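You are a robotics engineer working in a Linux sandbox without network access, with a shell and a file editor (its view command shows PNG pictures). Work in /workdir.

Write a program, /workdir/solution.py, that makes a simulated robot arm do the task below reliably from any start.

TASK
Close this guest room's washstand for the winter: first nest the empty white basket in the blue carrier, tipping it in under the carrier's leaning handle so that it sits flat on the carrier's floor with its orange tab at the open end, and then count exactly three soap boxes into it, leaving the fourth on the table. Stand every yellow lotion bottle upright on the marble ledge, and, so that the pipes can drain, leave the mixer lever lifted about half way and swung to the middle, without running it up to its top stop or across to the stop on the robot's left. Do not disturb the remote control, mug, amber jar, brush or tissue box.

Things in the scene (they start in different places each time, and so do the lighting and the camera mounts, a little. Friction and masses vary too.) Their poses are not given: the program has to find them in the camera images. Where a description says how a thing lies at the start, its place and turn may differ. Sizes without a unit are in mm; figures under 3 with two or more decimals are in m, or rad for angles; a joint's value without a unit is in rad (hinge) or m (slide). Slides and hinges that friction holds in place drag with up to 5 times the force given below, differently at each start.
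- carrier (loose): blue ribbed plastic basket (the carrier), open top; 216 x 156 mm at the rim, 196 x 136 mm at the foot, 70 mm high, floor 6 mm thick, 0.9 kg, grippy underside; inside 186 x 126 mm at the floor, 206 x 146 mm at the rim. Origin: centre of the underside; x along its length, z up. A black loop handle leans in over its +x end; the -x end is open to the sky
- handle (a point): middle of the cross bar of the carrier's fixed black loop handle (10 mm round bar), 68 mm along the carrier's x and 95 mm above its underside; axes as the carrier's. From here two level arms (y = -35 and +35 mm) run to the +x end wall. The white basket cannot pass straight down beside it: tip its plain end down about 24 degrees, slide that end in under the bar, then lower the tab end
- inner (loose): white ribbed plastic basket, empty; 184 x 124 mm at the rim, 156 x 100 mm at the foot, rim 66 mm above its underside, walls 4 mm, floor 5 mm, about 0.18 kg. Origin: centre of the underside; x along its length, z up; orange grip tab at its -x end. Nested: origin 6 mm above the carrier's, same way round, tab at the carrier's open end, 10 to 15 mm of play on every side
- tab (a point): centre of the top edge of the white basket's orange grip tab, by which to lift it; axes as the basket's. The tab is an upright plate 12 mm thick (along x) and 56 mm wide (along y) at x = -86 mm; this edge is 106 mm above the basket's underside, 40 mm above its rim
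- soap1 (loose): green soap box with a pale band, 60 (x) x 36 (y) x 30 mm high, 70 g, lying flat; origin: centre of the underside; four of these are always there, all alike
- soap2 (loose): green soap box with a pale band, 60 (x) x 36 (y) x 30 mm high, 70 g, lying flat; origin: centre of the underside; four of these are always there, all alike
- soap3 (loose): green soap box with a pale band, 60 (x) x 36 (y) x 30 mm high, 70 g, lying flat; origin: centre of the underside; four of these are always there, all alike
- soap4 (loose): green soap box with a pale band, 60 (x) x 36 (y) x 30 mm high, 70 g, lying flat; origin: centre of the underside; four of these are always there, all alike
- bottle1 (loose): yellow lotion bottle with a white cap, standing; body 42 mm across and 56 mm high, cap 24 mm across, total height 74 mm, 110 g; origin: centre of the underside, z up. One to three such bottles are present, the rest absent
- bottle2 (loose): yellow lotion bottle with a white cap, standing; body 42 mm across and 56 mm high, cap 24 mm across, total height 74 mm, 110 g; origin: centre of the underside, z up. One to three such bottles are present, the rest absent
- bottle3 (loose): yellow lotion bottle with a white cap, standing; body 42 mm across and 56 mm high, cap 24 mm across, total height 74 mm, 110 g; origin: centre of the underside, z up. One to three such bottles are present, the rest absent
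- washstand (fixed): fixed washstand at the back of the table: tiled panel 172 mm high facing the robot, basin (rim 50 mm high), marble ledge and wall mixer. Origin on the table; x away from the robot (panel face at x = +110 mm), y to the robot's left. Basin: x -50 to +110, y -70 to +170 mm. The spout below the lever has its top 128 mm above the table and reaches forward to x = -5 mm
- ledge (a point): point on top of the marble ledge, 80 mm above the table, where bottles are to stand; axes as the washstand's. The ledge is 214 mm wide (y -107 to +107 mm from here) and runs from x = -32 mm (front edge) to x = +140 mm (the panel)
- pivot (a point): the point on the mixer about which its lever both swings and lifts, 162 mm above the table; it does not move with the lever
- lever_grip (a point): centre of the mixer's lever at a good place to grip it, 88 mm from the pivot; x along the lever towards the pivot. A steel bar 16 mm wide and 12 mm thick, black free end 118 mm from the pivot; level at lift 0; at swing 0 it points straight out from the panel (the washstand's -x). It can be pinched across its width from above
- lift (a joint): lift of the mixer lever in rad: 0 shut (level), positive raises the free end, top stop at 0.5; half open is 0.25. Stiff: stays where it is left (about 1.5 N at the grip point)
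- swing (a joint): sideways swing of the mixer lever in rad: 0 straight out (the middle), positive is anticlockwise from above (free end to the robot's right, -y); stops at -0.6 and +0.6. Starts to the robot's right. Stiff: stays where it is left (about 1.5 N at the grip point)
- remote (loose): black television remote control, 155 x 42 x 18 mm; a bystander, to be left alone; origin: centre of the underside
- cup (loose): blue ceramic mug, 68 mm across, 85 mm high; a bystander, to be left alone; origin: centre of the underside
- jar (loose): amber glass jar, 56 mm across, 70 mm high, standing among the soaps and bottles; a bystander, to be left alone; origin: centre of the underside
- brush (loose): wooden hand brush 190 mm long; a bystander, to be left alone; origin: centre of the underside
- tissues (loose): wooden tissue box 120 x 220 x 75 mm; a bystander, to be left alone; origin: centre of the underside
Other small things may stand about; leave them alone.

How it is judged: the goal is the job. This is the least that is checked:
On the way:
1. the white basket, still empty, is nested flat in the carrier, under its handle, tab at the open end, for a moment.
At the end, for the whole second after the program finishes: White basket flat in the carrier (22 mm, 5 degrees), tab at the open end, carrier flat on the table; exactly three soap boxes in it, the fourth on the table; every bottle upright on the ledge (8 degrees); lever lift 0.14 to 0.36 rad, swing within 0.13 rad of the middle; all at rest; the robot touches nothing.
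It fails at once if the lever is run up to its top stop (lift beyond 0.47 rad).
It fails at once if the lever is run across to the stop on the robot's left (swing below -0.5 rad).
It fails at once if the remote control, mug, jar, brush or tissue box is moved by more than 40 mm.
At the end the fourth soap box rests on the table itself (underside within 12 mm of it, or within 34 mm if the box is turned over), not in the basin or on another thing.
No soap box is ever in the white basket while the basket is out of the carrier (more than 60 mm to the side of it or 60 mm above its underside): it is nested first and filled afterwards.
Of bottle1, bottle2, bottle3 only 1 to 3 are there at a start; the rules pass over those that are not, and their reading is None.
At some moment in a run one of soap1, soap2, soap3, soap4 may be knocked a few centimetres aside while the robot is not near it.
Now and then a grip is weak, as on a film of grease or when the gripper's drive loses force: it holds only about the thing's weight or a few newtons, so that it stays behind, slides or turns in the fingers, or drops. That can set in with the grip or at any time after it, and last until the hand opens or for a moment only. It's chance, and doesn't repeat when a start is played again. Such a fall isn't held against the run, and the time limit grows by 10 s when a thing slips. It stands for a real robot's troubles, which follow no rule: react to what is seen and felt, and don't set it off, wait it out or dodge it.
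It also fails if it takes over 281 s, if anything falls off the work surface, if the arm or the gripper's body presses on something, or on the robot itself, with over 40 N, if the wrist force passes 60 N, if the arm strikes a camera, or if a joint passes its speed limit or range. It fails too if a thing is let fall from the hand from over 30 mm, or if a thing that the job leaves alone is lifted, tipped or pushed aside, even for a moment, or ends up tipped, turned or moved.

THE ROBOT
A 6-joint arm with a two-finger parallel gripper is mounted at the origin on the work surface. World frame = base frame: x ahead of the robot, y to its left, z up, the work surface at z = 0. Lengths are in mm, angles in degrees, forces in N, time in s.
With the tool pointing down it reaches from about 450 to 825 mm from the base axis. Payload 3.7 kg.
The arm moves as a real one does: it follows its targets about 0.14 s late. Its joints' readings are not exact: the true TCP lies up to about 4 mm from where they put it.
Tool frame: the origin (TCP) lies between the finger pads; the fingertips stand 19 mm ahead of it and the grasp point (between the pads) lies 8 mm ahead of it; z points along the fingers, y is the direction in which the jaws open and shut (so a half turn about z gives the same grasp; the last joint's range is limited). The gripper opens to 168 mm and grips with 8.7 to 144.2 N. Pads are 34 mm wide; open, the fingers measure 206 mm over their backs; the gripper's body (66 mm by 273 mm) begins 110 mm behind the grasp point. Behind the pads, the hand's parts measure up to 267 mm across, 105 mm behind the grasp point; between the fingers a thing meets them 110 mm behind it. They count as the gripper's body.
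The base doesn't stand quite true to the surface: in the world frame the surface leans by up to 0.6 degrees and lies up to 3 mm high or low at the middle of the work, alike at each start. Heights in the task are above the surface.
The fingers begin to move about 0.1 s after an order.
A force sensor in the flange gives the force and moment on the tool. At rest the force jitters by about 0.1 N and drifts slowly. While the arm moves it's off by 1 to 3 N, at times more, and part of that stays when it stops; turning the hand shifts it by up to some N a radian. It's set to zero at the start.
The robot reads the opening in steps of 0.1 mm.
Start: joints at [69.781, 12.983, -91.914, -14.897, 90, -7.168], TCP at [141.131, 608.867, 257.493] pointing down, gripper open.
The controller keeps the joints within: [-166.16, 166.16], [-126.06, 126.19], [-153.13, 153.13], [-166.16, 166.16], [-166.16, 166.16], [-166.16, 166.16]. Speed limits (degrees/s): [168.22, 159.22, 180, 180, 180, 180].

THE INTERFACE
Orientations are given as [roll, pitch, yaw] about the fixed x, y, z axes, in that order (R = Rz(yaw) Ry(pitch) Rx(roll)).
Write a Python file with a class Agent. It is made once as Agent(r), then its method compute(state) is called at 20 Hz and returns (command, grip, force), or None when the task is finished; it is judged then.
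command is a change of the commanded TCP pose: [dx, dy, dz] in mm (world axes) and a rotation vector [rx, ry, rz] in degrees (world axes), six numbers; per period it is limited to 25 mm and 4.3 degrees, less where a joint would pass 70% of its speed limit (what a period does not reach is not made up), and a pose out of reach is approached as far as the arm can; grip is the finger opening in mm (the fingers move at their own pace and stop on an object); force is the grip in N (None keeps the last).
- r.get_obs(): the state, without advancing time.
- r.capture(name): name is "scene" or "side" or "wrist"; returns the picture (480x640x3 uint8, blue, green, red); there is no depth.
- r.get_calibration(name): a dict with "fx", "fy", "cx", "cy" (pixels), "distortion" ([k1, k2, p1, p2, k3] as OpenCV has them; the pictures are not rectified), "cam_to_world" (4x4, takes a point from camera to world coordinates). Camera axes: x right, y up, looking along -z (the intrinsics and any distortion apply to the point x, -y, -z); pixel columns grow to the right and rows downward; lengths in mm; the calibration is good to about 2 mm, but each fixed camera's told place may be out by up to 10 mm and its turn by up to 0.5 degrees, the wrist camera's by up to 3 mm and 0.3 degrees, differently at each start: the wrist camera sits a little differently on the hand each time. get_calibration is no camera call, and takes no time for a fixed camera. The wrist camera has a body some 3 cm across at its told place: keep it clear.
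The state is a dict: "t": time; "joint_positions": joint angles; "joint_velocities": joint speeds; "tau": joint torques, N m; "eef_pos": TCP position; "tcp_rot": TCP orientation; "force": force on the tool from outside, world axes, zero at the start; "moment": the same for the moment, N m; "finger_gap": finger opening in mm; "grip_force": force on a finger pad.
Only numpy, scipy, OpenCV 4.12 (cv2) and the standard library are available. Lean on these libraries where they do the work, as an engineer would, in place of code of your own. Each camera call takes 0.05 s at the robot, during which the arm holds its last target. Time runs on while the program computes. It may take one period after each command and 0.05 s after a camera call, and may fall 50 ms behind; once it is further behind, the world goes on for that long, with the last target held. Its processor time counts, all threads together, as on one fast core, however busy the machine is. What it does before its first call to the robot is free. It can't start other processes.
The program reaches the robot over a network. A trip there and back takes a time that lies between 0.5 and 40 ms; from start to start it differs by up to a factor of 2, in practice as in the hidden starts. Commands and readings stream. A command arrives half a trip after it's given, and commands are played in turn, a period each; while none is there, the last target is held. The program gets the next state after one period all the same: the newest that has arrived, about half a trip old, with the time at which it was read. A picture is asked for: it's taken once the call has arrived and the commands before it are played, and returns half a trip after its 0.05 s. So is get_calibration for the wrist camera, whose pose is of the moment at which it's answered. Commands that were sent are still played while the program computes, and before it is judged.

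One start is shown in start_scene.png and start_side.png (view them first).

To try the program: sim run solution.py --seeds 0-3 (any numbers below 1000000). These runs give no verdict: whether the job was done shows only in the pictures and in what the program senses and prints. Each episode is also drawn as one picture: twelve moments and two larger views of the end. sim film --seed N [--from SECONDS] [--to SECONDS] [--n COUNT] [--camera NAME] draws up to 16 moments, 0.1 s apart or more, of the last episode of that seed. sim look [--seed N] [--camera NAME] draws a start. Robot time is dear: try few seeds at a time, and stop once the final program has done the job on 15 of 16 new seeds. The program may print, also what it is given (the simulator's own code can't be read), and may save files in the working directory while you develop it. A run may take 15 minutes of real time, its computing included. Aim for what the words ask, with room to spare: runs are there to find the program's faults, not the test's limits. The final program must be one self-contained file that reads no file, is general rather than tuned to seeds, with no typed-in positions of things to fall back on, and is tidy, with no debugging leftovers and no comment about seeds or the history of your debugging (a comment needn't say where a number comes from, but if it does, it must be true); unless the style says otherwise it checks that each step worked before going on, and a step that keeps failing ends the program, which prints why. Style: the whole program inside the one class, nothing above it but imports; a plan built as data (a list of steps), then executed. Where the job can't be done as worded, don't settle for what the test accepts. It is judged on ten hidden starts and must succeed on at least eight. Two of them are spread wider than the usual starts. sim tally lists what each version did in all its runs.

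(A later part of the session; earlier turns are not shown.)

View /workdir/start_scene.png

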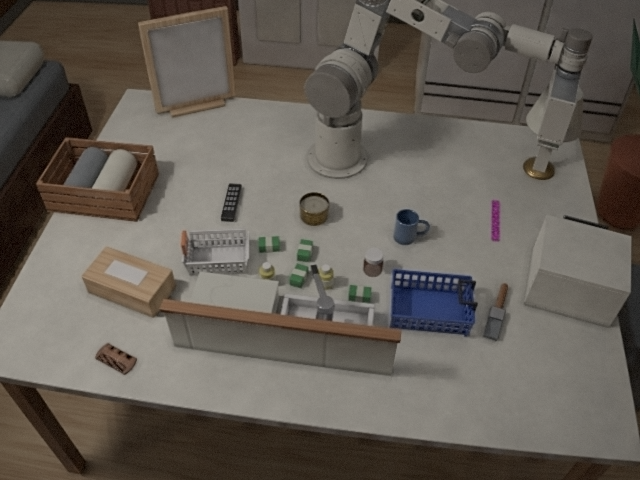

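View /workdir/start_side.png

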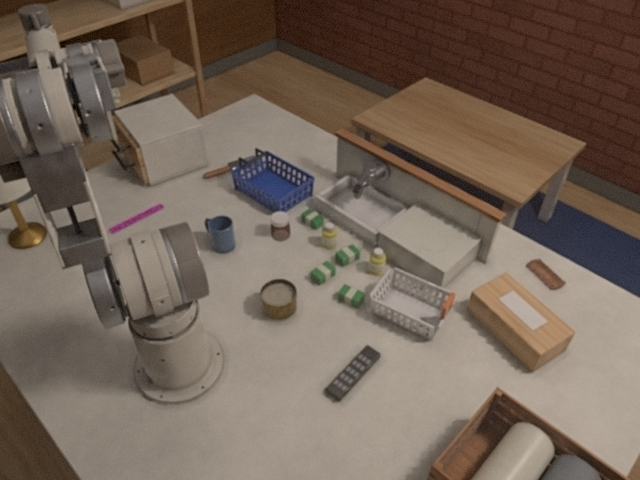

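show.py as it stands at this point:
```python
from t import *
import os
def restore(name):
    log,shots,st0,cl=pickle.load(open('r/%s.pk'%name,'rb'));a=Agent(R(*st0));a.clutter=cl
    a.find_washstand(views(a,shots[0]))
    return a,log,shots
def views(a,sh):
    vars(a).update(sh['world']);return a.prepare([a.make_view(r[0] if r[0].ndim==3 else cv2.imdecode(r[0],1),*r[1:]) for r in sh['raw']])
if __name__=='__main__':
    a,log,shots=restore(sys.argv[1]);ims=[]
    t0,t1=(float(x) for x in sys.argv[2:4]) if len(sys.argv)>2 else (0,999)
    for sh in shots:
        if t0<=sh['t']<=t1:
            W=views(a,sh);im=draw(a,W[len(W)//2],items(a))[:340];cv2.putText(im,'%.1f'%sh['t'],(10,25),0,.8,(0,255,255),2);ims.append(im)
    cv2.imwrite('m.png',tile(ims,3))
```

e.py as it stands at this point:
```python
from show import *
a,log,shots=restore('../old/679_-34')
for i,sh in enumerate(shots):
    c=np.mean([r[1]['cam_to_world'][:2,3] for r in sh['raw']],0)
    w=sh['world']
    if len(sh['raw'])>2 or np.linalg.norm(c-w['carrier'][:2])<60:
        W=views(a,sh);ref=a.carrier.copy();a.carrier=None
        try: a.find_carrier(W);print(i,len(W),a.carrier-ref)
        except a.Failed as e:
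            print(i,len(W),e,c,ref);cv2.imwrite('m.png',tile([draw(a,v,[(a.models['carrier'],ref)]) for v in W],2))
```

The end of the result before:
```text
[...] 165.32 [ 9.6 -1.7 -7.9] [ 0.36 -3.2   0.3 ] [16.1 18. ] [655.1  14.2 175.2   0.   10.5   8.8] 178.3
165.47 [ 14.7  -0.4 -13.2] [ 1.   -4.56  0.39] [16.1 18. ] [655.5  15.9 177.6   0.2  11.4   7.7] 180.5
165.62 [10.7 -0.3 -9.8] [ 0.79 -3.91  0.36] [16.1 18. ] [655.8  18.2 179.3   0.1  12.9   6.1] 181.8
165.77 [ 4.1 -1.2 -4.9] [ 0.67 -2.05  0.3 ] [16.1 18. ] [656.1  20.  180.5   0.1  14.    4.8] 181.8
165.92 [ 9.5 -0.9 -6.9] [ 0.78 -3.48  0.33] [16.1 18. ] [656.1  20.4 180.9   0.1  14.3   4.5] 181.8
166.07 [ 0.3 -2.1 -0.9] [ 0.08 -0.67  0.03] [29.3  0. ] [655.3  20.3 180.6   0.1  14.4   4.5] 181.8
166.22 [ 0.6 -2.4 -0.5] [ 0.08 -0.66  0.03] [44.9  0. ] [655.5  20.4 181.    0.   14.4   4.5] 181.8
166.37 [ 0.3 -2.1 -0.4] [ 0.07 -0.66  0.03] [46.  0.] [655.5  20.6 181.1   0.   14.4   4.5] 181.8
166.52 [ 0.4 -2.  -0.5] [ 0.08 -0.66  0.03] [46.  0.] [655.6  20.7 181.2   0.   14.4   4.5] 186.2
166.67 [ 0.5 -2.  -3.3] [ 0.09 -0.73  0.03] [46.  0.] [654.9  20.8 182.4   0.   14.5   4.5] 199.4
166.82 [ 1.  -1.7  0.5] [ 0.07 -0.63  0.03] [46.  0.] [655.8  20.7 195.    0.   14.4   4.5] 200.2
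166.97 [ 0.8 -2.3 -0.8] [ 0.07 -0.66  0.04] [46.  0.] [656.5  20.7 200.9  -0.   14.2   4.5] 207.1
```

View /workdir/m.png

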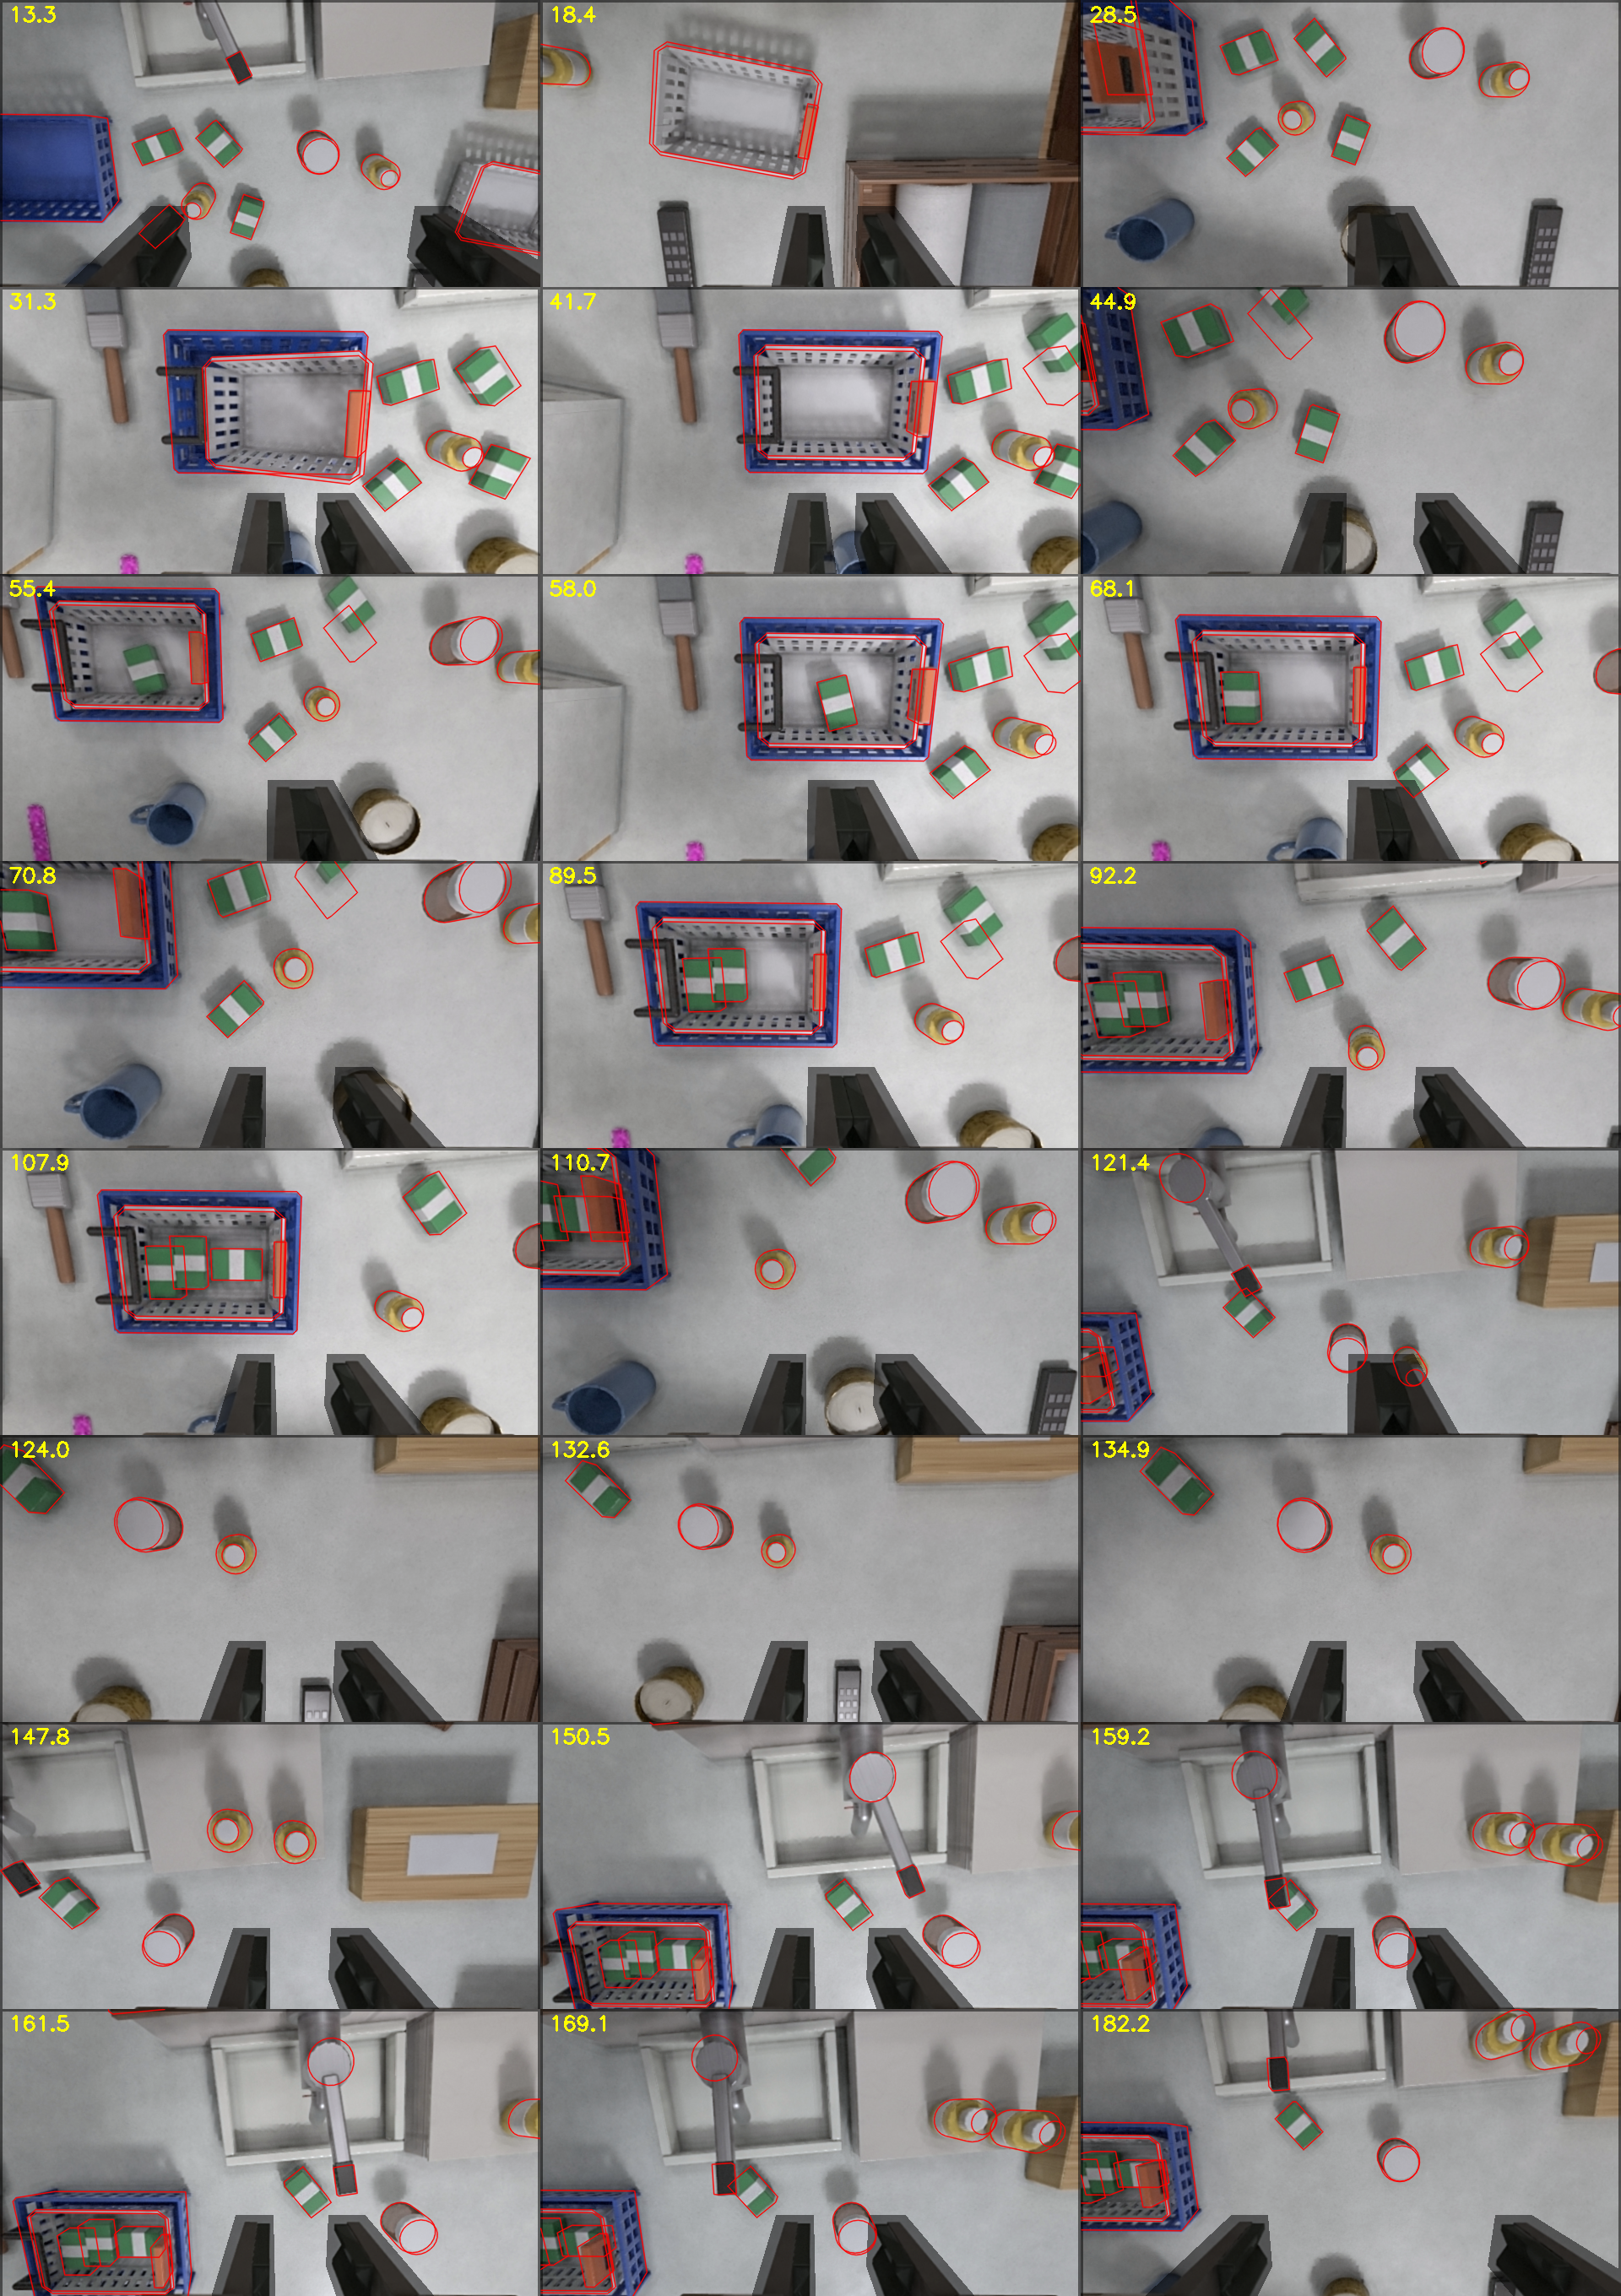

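```bash
cd /workdir && cat > e.py <<'E'
from show import *
import glob
for f in sorted(glob.glob('old/*.pk')+glob.glob('r/*.pk')):
    a,log,shots=restore('../'+f[:-3]);o=[]
    for i,sh in enumerate(shots):
        cs=np.array([r[1]['cam_to_world'][:3,3] for r in sh['raw']])
        if i==0 or (len(cs)==2 and abs(np.linalg.norm(cs[0]-cs[1])-140)<8):
            W=views(a,sh)
            try:
                a.find_lever(W,.35)
                tip,q=a.fit(W,a.models['lever'],a.lever,(3,3,5,0,5,5))
                o.append('[%d %s q%.2f | free z %.1f lift %.1f]'%(len(W),a.relative(a.stand,a.lever)[[0,1,4,5]],a.fit(W,a.models['lever'],a.lever,(1,1,0,0,1,1),(2,))[1],tip[2],tip[4]))
            except a.Failed as e:o.append(str(e))
    print(f,*o,sep='\n    ')
E
python3 e.py
```

```text
old/655_77.pk
    [8 [51.2 50.6  0.2 13.9] q0.63 | free z 162.6 lift -0.2]
    [2 [51.  51.6  0.6 15.3] q0.83 | free z 161.3 lift 1.1]
    [2 [50.4 51.9 16.6  0.3] q0.73 | free z 162.3 lift 16.4]
old/663_92.pk
    [8 [50.7 50.4 -0.1 20.5] q0.73 | free z 161.1 lift 0.4]
    [2 [50.6 50.8  0.5 21.6] q0.85 | free z 160.5 lift 1.6]
    [2 [49.8 51.1 14.7  0.1] q0.84 | free z 162.0 lift 14.6]
old/665_-49.pk
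    [9 [51.1 50.2  0.3 16.3] q0.65 | free z 159.6 lift 1.3]
old/665_-50.pk
    [9 [50.9 51.1  0.  17. ] q0.72 | free z 160.4 lift 1.5]
    [2 [50.2 50.   0.2 17.1] q0.82 | free z 160.9 lift 0.8]
    [2 [49.3 50.4 14.8 -0.2] q0.82 | free z 162.4 lift 14.6]
old/668_10.pk
    [9 [50.5 51.4 -0.4 22.4] q0.58 | free z 162.0 lift -0.4]
old/669_-2.pk
    [9 [51.2 50.5 -1.3 14.1] q0.66 | free z 160.0 lift -0.1]
old/669_-3.pk
    [9 [51.5 51.2 -1.1 14.7] q0.62 | free z 160.4 lift -0.3]
    [2 [50.8 51.2  0.2 15.2] q0.88 | free z 160.8 lift 0.8]
    [2 [50.1 51.5 13.9  0.3] q0.76 | free z 162.4 lift 13.6]
old/669_-9.pk
    [8 [49.4 51.1  0.1 15.2] q0.75 | free z 162.7 lift -0.3]
    [2 [49.8 51.1  0.2 16.1] q0.86 | free z 164.3 lift -1.3]
    [2 [49.2 51.3 14.   0.3] q0.67 | free z 164.8 lift 12.6]
old/669_11.pk
    [8 [51.3 51.5  0.4 21.8] q0.60 | free z 161.2 lift 0.9]
    [2 [50.3 51.5  0.6 23.4] q0.82 | free z 160.6 lift 1.4]
    [2 [49.8 51.8 16.8  0.5] q0.74 | free z 162.1 lift 16.7]
old/672_-4.pk
    [8 [49.6 51.8 -0.6 22.6] q0.77 | free z 162.2 lift -0.7]
old/673_-3.pk
    cannot make out the lever
    [2 [49.4 50.9 -0.2 23.5] q0.82 | free z 163.2 lift -0.8]
    [2 [48.7 51.  14.2  0.3] q0.73 | free z 163.5 lift 13.5]
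old/679_-34.pk
    [9 [47.9 50.9 15.4 -1.2] q0.50 | free z 160.9 lift 15.7]
    [2 [49.3 50.6 -0.5 21. ] q0.85 | free z 163.0 lift -1.0]
    [2 [48.9 50.5 13.7  0.2] q0.76 | free z 163.5 lift 12.9]
old/682_26.pk
    [9 [49.5 52.4 -0.3 22.9] q0.66 | free z 162.9 lift -0.7]
old/684_27.pk
    [9 [50.  51.3 -0.7 22.6] q0.64 | free z 160.6 lift 0.1]
r/654_71.pk
    [9 [50.3 51.4  0.2 28.1] q0.64 | free z 164.2 lift -1.0]
    [2 [49.7 50.1 -0.  28.1] q0.85 | free z 160.8 lift 0.7]
    [2 [49.  50.2 14.1 -0. ] q0.78 | free z 162.4 lift 13.9]
r/668_10.pk
    [9 [50.5 51.4 -0.5 22.3] q0.58 | free z 161.9 lift -0.4]
    [2 [50.5 51.7  0.8 23.4] q0.83 | free z 160.9 lift 1.4]
    [2 [50.1 51.9 13.9  0.6] q0.74 | free z 162.4 lift 13.7]
r/693_-28.pk
    [9 [51.8 54.3 -4.8 21.3] q0.61 | free z 152.5 lift 0.2]
    [2 [49.7 52.6 -4.2 21.1] q0.64 | free z 153.8 lift -0.2]
    [2 [51.8 52.1 10.5  4.6] q0.43 | free z 154.1 lift 14.9]
    [2 [52.1 51.8 10.4  4.4] q0.43 | free z 153.6 lift 15.3]
    [2 [53.1 51.7 17.6 -0.4] q0.41 | free z 153.7 lift 22.7]
```

```bash
cd /workdir && cat > e.py <<'E'
from show import *
import glob
for f in sorted(glob.glob('old/*.pk')+glob.glob('r/*.pk')):
    a,log,shots=restore('../'+f[:-3]);o=[]
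    W=views(a,shots[0]);T=a.table.copy();me=a.pose_of(a.mount_error)
    a.table=np.eye(4);a.prepare(W);a.carrier=None
    a.find_washstand(W);a.find_carrier(W)
    ledge=a.pose_of(a.frame(*a.stand)@a.frame(*a.LEDGE))
    r=[]
    for model,pose in (("carrier",a.carrier),("ledge",ledge),("washstand",a.stand)):
        seen,q=a.fit(W,a.models[model],pose,(6,6,8,0,0,2));r.append('%s %.1f q%.2f'%(model[:3],seen[2]-pose[2],q))
    so=[a.fit(W,a.models[t.size],t.pose,(6,6,8,0,0,10))[0][2]-t.height/2 for t in a.find_things(W,'soap')]
    print(f,'table z@550 %.1f'%a.apply(T,(550,0,0))[2],'z@pivot %.1f'%a.apply(T,(730,30,0))[2],a.pose_of(T)[3:5].round(2),'mount',me,r,np.array(so),[round(a.underside(t),1) for t in a.find_things(W,'soap')])
a,log,shots=restore('../old/679_-34');W=views(a,shots[0]);print(shots[0]['t'],a.lever)
try:a.find_lever(W,.55);print(a.lever)
except a.Failed as e:print(e)
E
python3 e.py
```

```text
old/655_77.pk table z@550 -1.0 z@pivot -3.8 [0.4 0.9] mount [-0.6  0.5  0.1  0.   0.   0. ] ['car 2.2 q0.77', 'led -3.7 q0.70', 'was -1.2 q0.63'] [-2.9 -1.8  0.2  0.1] [0.0, 0.0, 0.0, 0.0]
old/663_92.pk table z@550 -0.6 z@pivot -2.7 [0.4 0.8] mount [-0.9  3.  -0.6  0.   0.   0. ] ['car 5.9 q0.84', 'led -3.8 q0.82', 'was 9.0 q0.87'] [-2.9  1.9 -2.   1.5] [0.0, 0.0, 0.0, 0.0]
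old/665_-49.pk table z@550 -0.3 z@pivot -2.1 [0.4 0.6] mount [ 1.3  3.   1.2  0.   0.  -0.1] ['car 4.6 q0.88', 'led -3.7 q0.79', 'was -5.8 q0.71'] [ 0.3 -1.7  0.9  2.3] [0.0, 0.0, 0.0, 0.0]
old/665_-50.pk table z@550 -0.5 z@pivot -2.5 [0.5 0.7] mount [ 1.5  3.   1.5  0.   0.  -0.3] ['car 5.0 q0.86', 'led -4.4 q0.83', 'was -1.7 q0.86'] [-1.2  0.7  1.8  0.9] [0.0, 0.0, 0.0, 0.0]
old/668_10.pk table z@550 -1.2 z@pivot -3.4 [0.4 0.8] mount [-0.6  2.1  2.2  0.   0.   0. ] ['car 2.7 q0.74', 'led -3.9 q0.71', 'was 21.1 q0.81'] [-0.5  3.9  0.3  0.8] [0.0, 0.0, 0.0, 0.0]
old/669_-2.pk table z@550 -0.7 z@pivot -2.8 [0.3 0.7] mount [-2.6  1.1  1.1  0.   0.   0.1] ['car 0.8 q0.79', 'led -3.7 q0.63', 'was 22.9 q0.80'] [-1.6 -2.2 -0.6 -2.8] [0.0, 0.0, 0.0, 0.0]
old/669_-3.pk table z@550 -0.9 z@pivot -3.5 [0.4 0.9] mount [-2.5  1.   1.2  0.   0.   0. ] ['car 0.9 q0.86', 'led -4.6 q0.75', 'was 20.9 q0.87'] [-0.9 -0.6 -1.4 -1.8] [0.0, 0.0, 0.0, 0.0]
old/669_-9.pk table z@550 -1.4 z@pivot -3.8 [0.3 0.8] mount [-0.7 -2.5  0.9  0.   0.  -0. ] ['car 1.8 q0.93', 'led -5.4 q0.61', 'was 10.6 q0.96'] [ 0.7 -3.  -2.8  1. ] [0.0, 0.0, 0.0, 0.0]
old/669_11.pk table z@550 -0.9 z@pivot -2.9 [0.4 0.7] mount [-0.5  2.1  2.1  0.   0.  -0. ] ['car 2.8 q0.76', 'led -3.4 q0.68', 'was 21.7 q0.83'] [-0.5 -1.9  2.3  0.1] [0.0, 0.0, 0.0, 0.0]
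old/672_-4.pk table z@550 -1.6 z@pivot -4.7 [0.5 1.1] mount [-0.2  0.6 -1.8  0.   0.  -0. ] ['car 1.9 q0.85', 'led -5.9 q0.63', 'was 7.1 q0.81'] [-1.5 -1.2 -3.2 -1.3] [0.0, 0.0, 0.0, 0.0]
old/673_-3.pk table z@550 -1.1 z@pivot -3.5 [0.5 0.8] mount [-0.4  0.5 -1.5  0.   0.   0. ] ['car 2.2 q0.83', 'led -4.6 q0.59', 'was 8.7 q0.75'] [-1.2 -0.8 -1.1 -2.4] [0.0, 0.0, 0.0, 0.0]
old/679_-34.pk table z@550 -2.1 z@pivot -4.6 [0.5 0.9] mount [ 0.6  2.9 -1.6  0.   0.   0.1] ['car 1.3 q0.83', 'led -6.6 q0.61', 'was 3.8 q0.96'] [-3.  -2.3 -0.6 -0.8] [0.0, 0.0, 0.0, 0.0]
old/682_26.pk table z@550 -1.3 z@pivot -4.8 [0.4 1.2] mount [ 2.4 -2.6  0.2  0.   0.  -0.1] ['car 1.5 q0.81', 'led -5.9 q0.74', 'was 11.2 q0.86'] [-1.6 -3.1 -0.1  0.3] [0.0, 0.0, 0.0, 0.0]
old/684_27.pk table z@550 -0.6 z@pivot -2.5 [0.2 0.6] mount [ 2.3 -2.6  0.6  0.   0.  -0.1] ['car 1.3 q0.78', 'led -3.3 q0.78', 'was 12.1 q0.90'] [-1.2 -2.8  0.2  0.6] [0.0, 0.0, 0.0, 0.0]
r/654_71.pk table z@550 -1.9 z@pivot -5.3 [0.3 1.1] mount [ 0.2  1.4  0.7  0.   0.  -0.1] ['car 1.3 q0.83', 'led -6.1 q0.45', 'was 4.0 q0.78'] [-0.6 -1.3 -1.8 -2.6] [0.0, 0.0, 0.0, 0.0]
r/668_10.pk table z@550 -1.2 z@pivot -3.4 [0.4 0.8] mount [-0.6  2.1  2.2  0.   0.   0. ] ['car 2.7 q0.74', 'led -3.9 q0.71', 'was 21.1 q0.81'] [-0.5  3.9  0.3  0.8] [0.0, 0.0, 0.0, 0.0]
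r/693_-28.pk table z@550 2.5 z@pivot 4.9 [-0.6 -0.9] mount [-2.2 -0.9 -2.2  0.   0.   0. ] ['car -0.5 q0.92', 'led 8.1 q0.49', 'was -7.6 q0.86'] [-1.8 -0.8 -2.3 -2.5] [0.0, 0.0, 0.0, 0.0]
13.6833 [730.7  14.7 162.    0.   -0.7  19. ]
cannot make out the lever tip
```

```bash
cd /workdir && cat > e.py <<'E'
from show import *
import glob
for f in sorted(glob.glob('old/*.pk')+glob.glob('r/*.pk')):
    a,log,shots=restore('../'+f[:-3]);o=[]
    W=views(a,shots[0])
    a.table=np.eye(4);a.prepare(W);a.carrier=None
    a.find_washstand(W)
    r=[]
    for m,p in ((a.models['ledge'],a.LEDGE),([(a.rings(20,6),'any')],a.PIVOT)):
        pose=a.pose_of(a.frame(*a.stand)@a.frame(*p));r.append('|')
        for dz in (-6,0,6):
            seen,q=a.fit(W,m,pose+(0,0,dz,0,0,0),(6,6,8,0,0,2*(p is a.LEDGE)),(5,3,2));r.append('%5.1f q%.2f'%(seen[2]-pose[2],q))
    print('%-16s'%f,*r)
    if '693' in f:
        pose=a.pose_of(a.frame(*a.stand)@a.frame(*a.LEDGE));seen,q=a.fit(W,a.models['ledge'],pose,(6,6,8,0,0,2))
        cv2.imwrite('m.png',tile([draw(a,v,[(a.models['ledge'],seen)])[:350] for v in W[2:8]],2))
E
python3 e.py
```

View /workdir/m.png

```text
old/655_77.pk    |  -3.9 q0.70  -3.7 q0.71  -3.7 q0.72 |  -2.3 q0.78  -2.2 q0.80  -1.8 q0.82
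old/663_92.pk    |  -3.8 q0.82  -3.8 q0.82  -3.8 q0.83 |  -0.0 q0.82  -0.0 q0.82   0.6 q0.80
old/665_-49.pk   |  -3.7 q0.79  -3.7 q0.79  -3.7 q0.78 |  -4.7 q0.74  -4.8 q0.78  -4.7 q0.76
old/665_-50.pk   |  -4.5 q0.83  -4.4 q0.83  -4.4 q0.83 |  -3.9 q0.80  -4.0 q0.80  -3.9 q0.80
old/668_10.pk    |  -3.9 q0.71  -3.9 q0.71  -3.9 q0.71 |  -2.5 q0.66  -2.6 q0.66  -2.4 q0.64
old/669_-2.pk    |  -3.7 q0.62  -3.7 q0.63  -3.6 q0.62 |  -4.8 q0.77  -4.8 q0.78  -4.7 q0.76
old/669_-3.pk    |  -4.6 q0.74  -4.6 q0.75  -4.5 q0.75 |  -4.6 q0.66  -4.6 q0.67  -4.4 q0.67
old/669_-9.pk    |  -5.6 q0.63  -5.7 q0.62  -5.6 q0.62 |  -3.2 q0.90  -3.2 q0.90  -3.2 q0.88
old/669_11.pk    |  -3.5 q0.68  -3.4 q0.68  -3.6 q0.68 |  -3.5 q0.65  -3.5 q0.67  -3.5 q0.67
old/672_-4.pk    |  -6.3 q0.63  -6.2 q0.63  -5.8 q0.62 |  -4.4 q0.70  -4.4 q0.69   0.1 q0.66
old/673_-3.pk    |  -4.7 q0.63  -4.7 q0.63  -4.8 q0.63 |  -4.0 q0.69  -3.8 q0.68   1.3 q0.67
old/679_-34.pk   |  -6.5 q0.62  -6.5 q0.62  -6.5 q0.62 |  -6.4 q0.72  -6.2 q0.75  -6.1 q0.70
old/682_26.pk    |  -5.8 q0.74  -5.8 q0.75  -5.9 q0.76 |  -3.5 q0.73  -3.5 q0.72  -2.6 q0.65
old/684_27.pk    |  -3.3 q0.78  -3.3 q0.77  -3.2 q0.77 |  -4.2 q0.72  -4.0 q0.74  -2.5 q0.70
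r/654_71.pk      |  -6.1 q0.45  -6.2 q0.46  -6.1 q0.45 |  -2.6 q0.72  -2.3 q0.71  -2.2 q0.71
r/668_10.pk      |  -3.9 q0.71  -3.9 q0.71  -3.9 q0.71 |  -2.5 q0.66  -2.6 q0.66  -2.4 q0.64
r/693_-28.pk     |  -3.4 q0.55  -2.0 q0.52   8.0 q0.55 | -12.2 q0.35  -2.0 q0.29   5.6 q0.30
```

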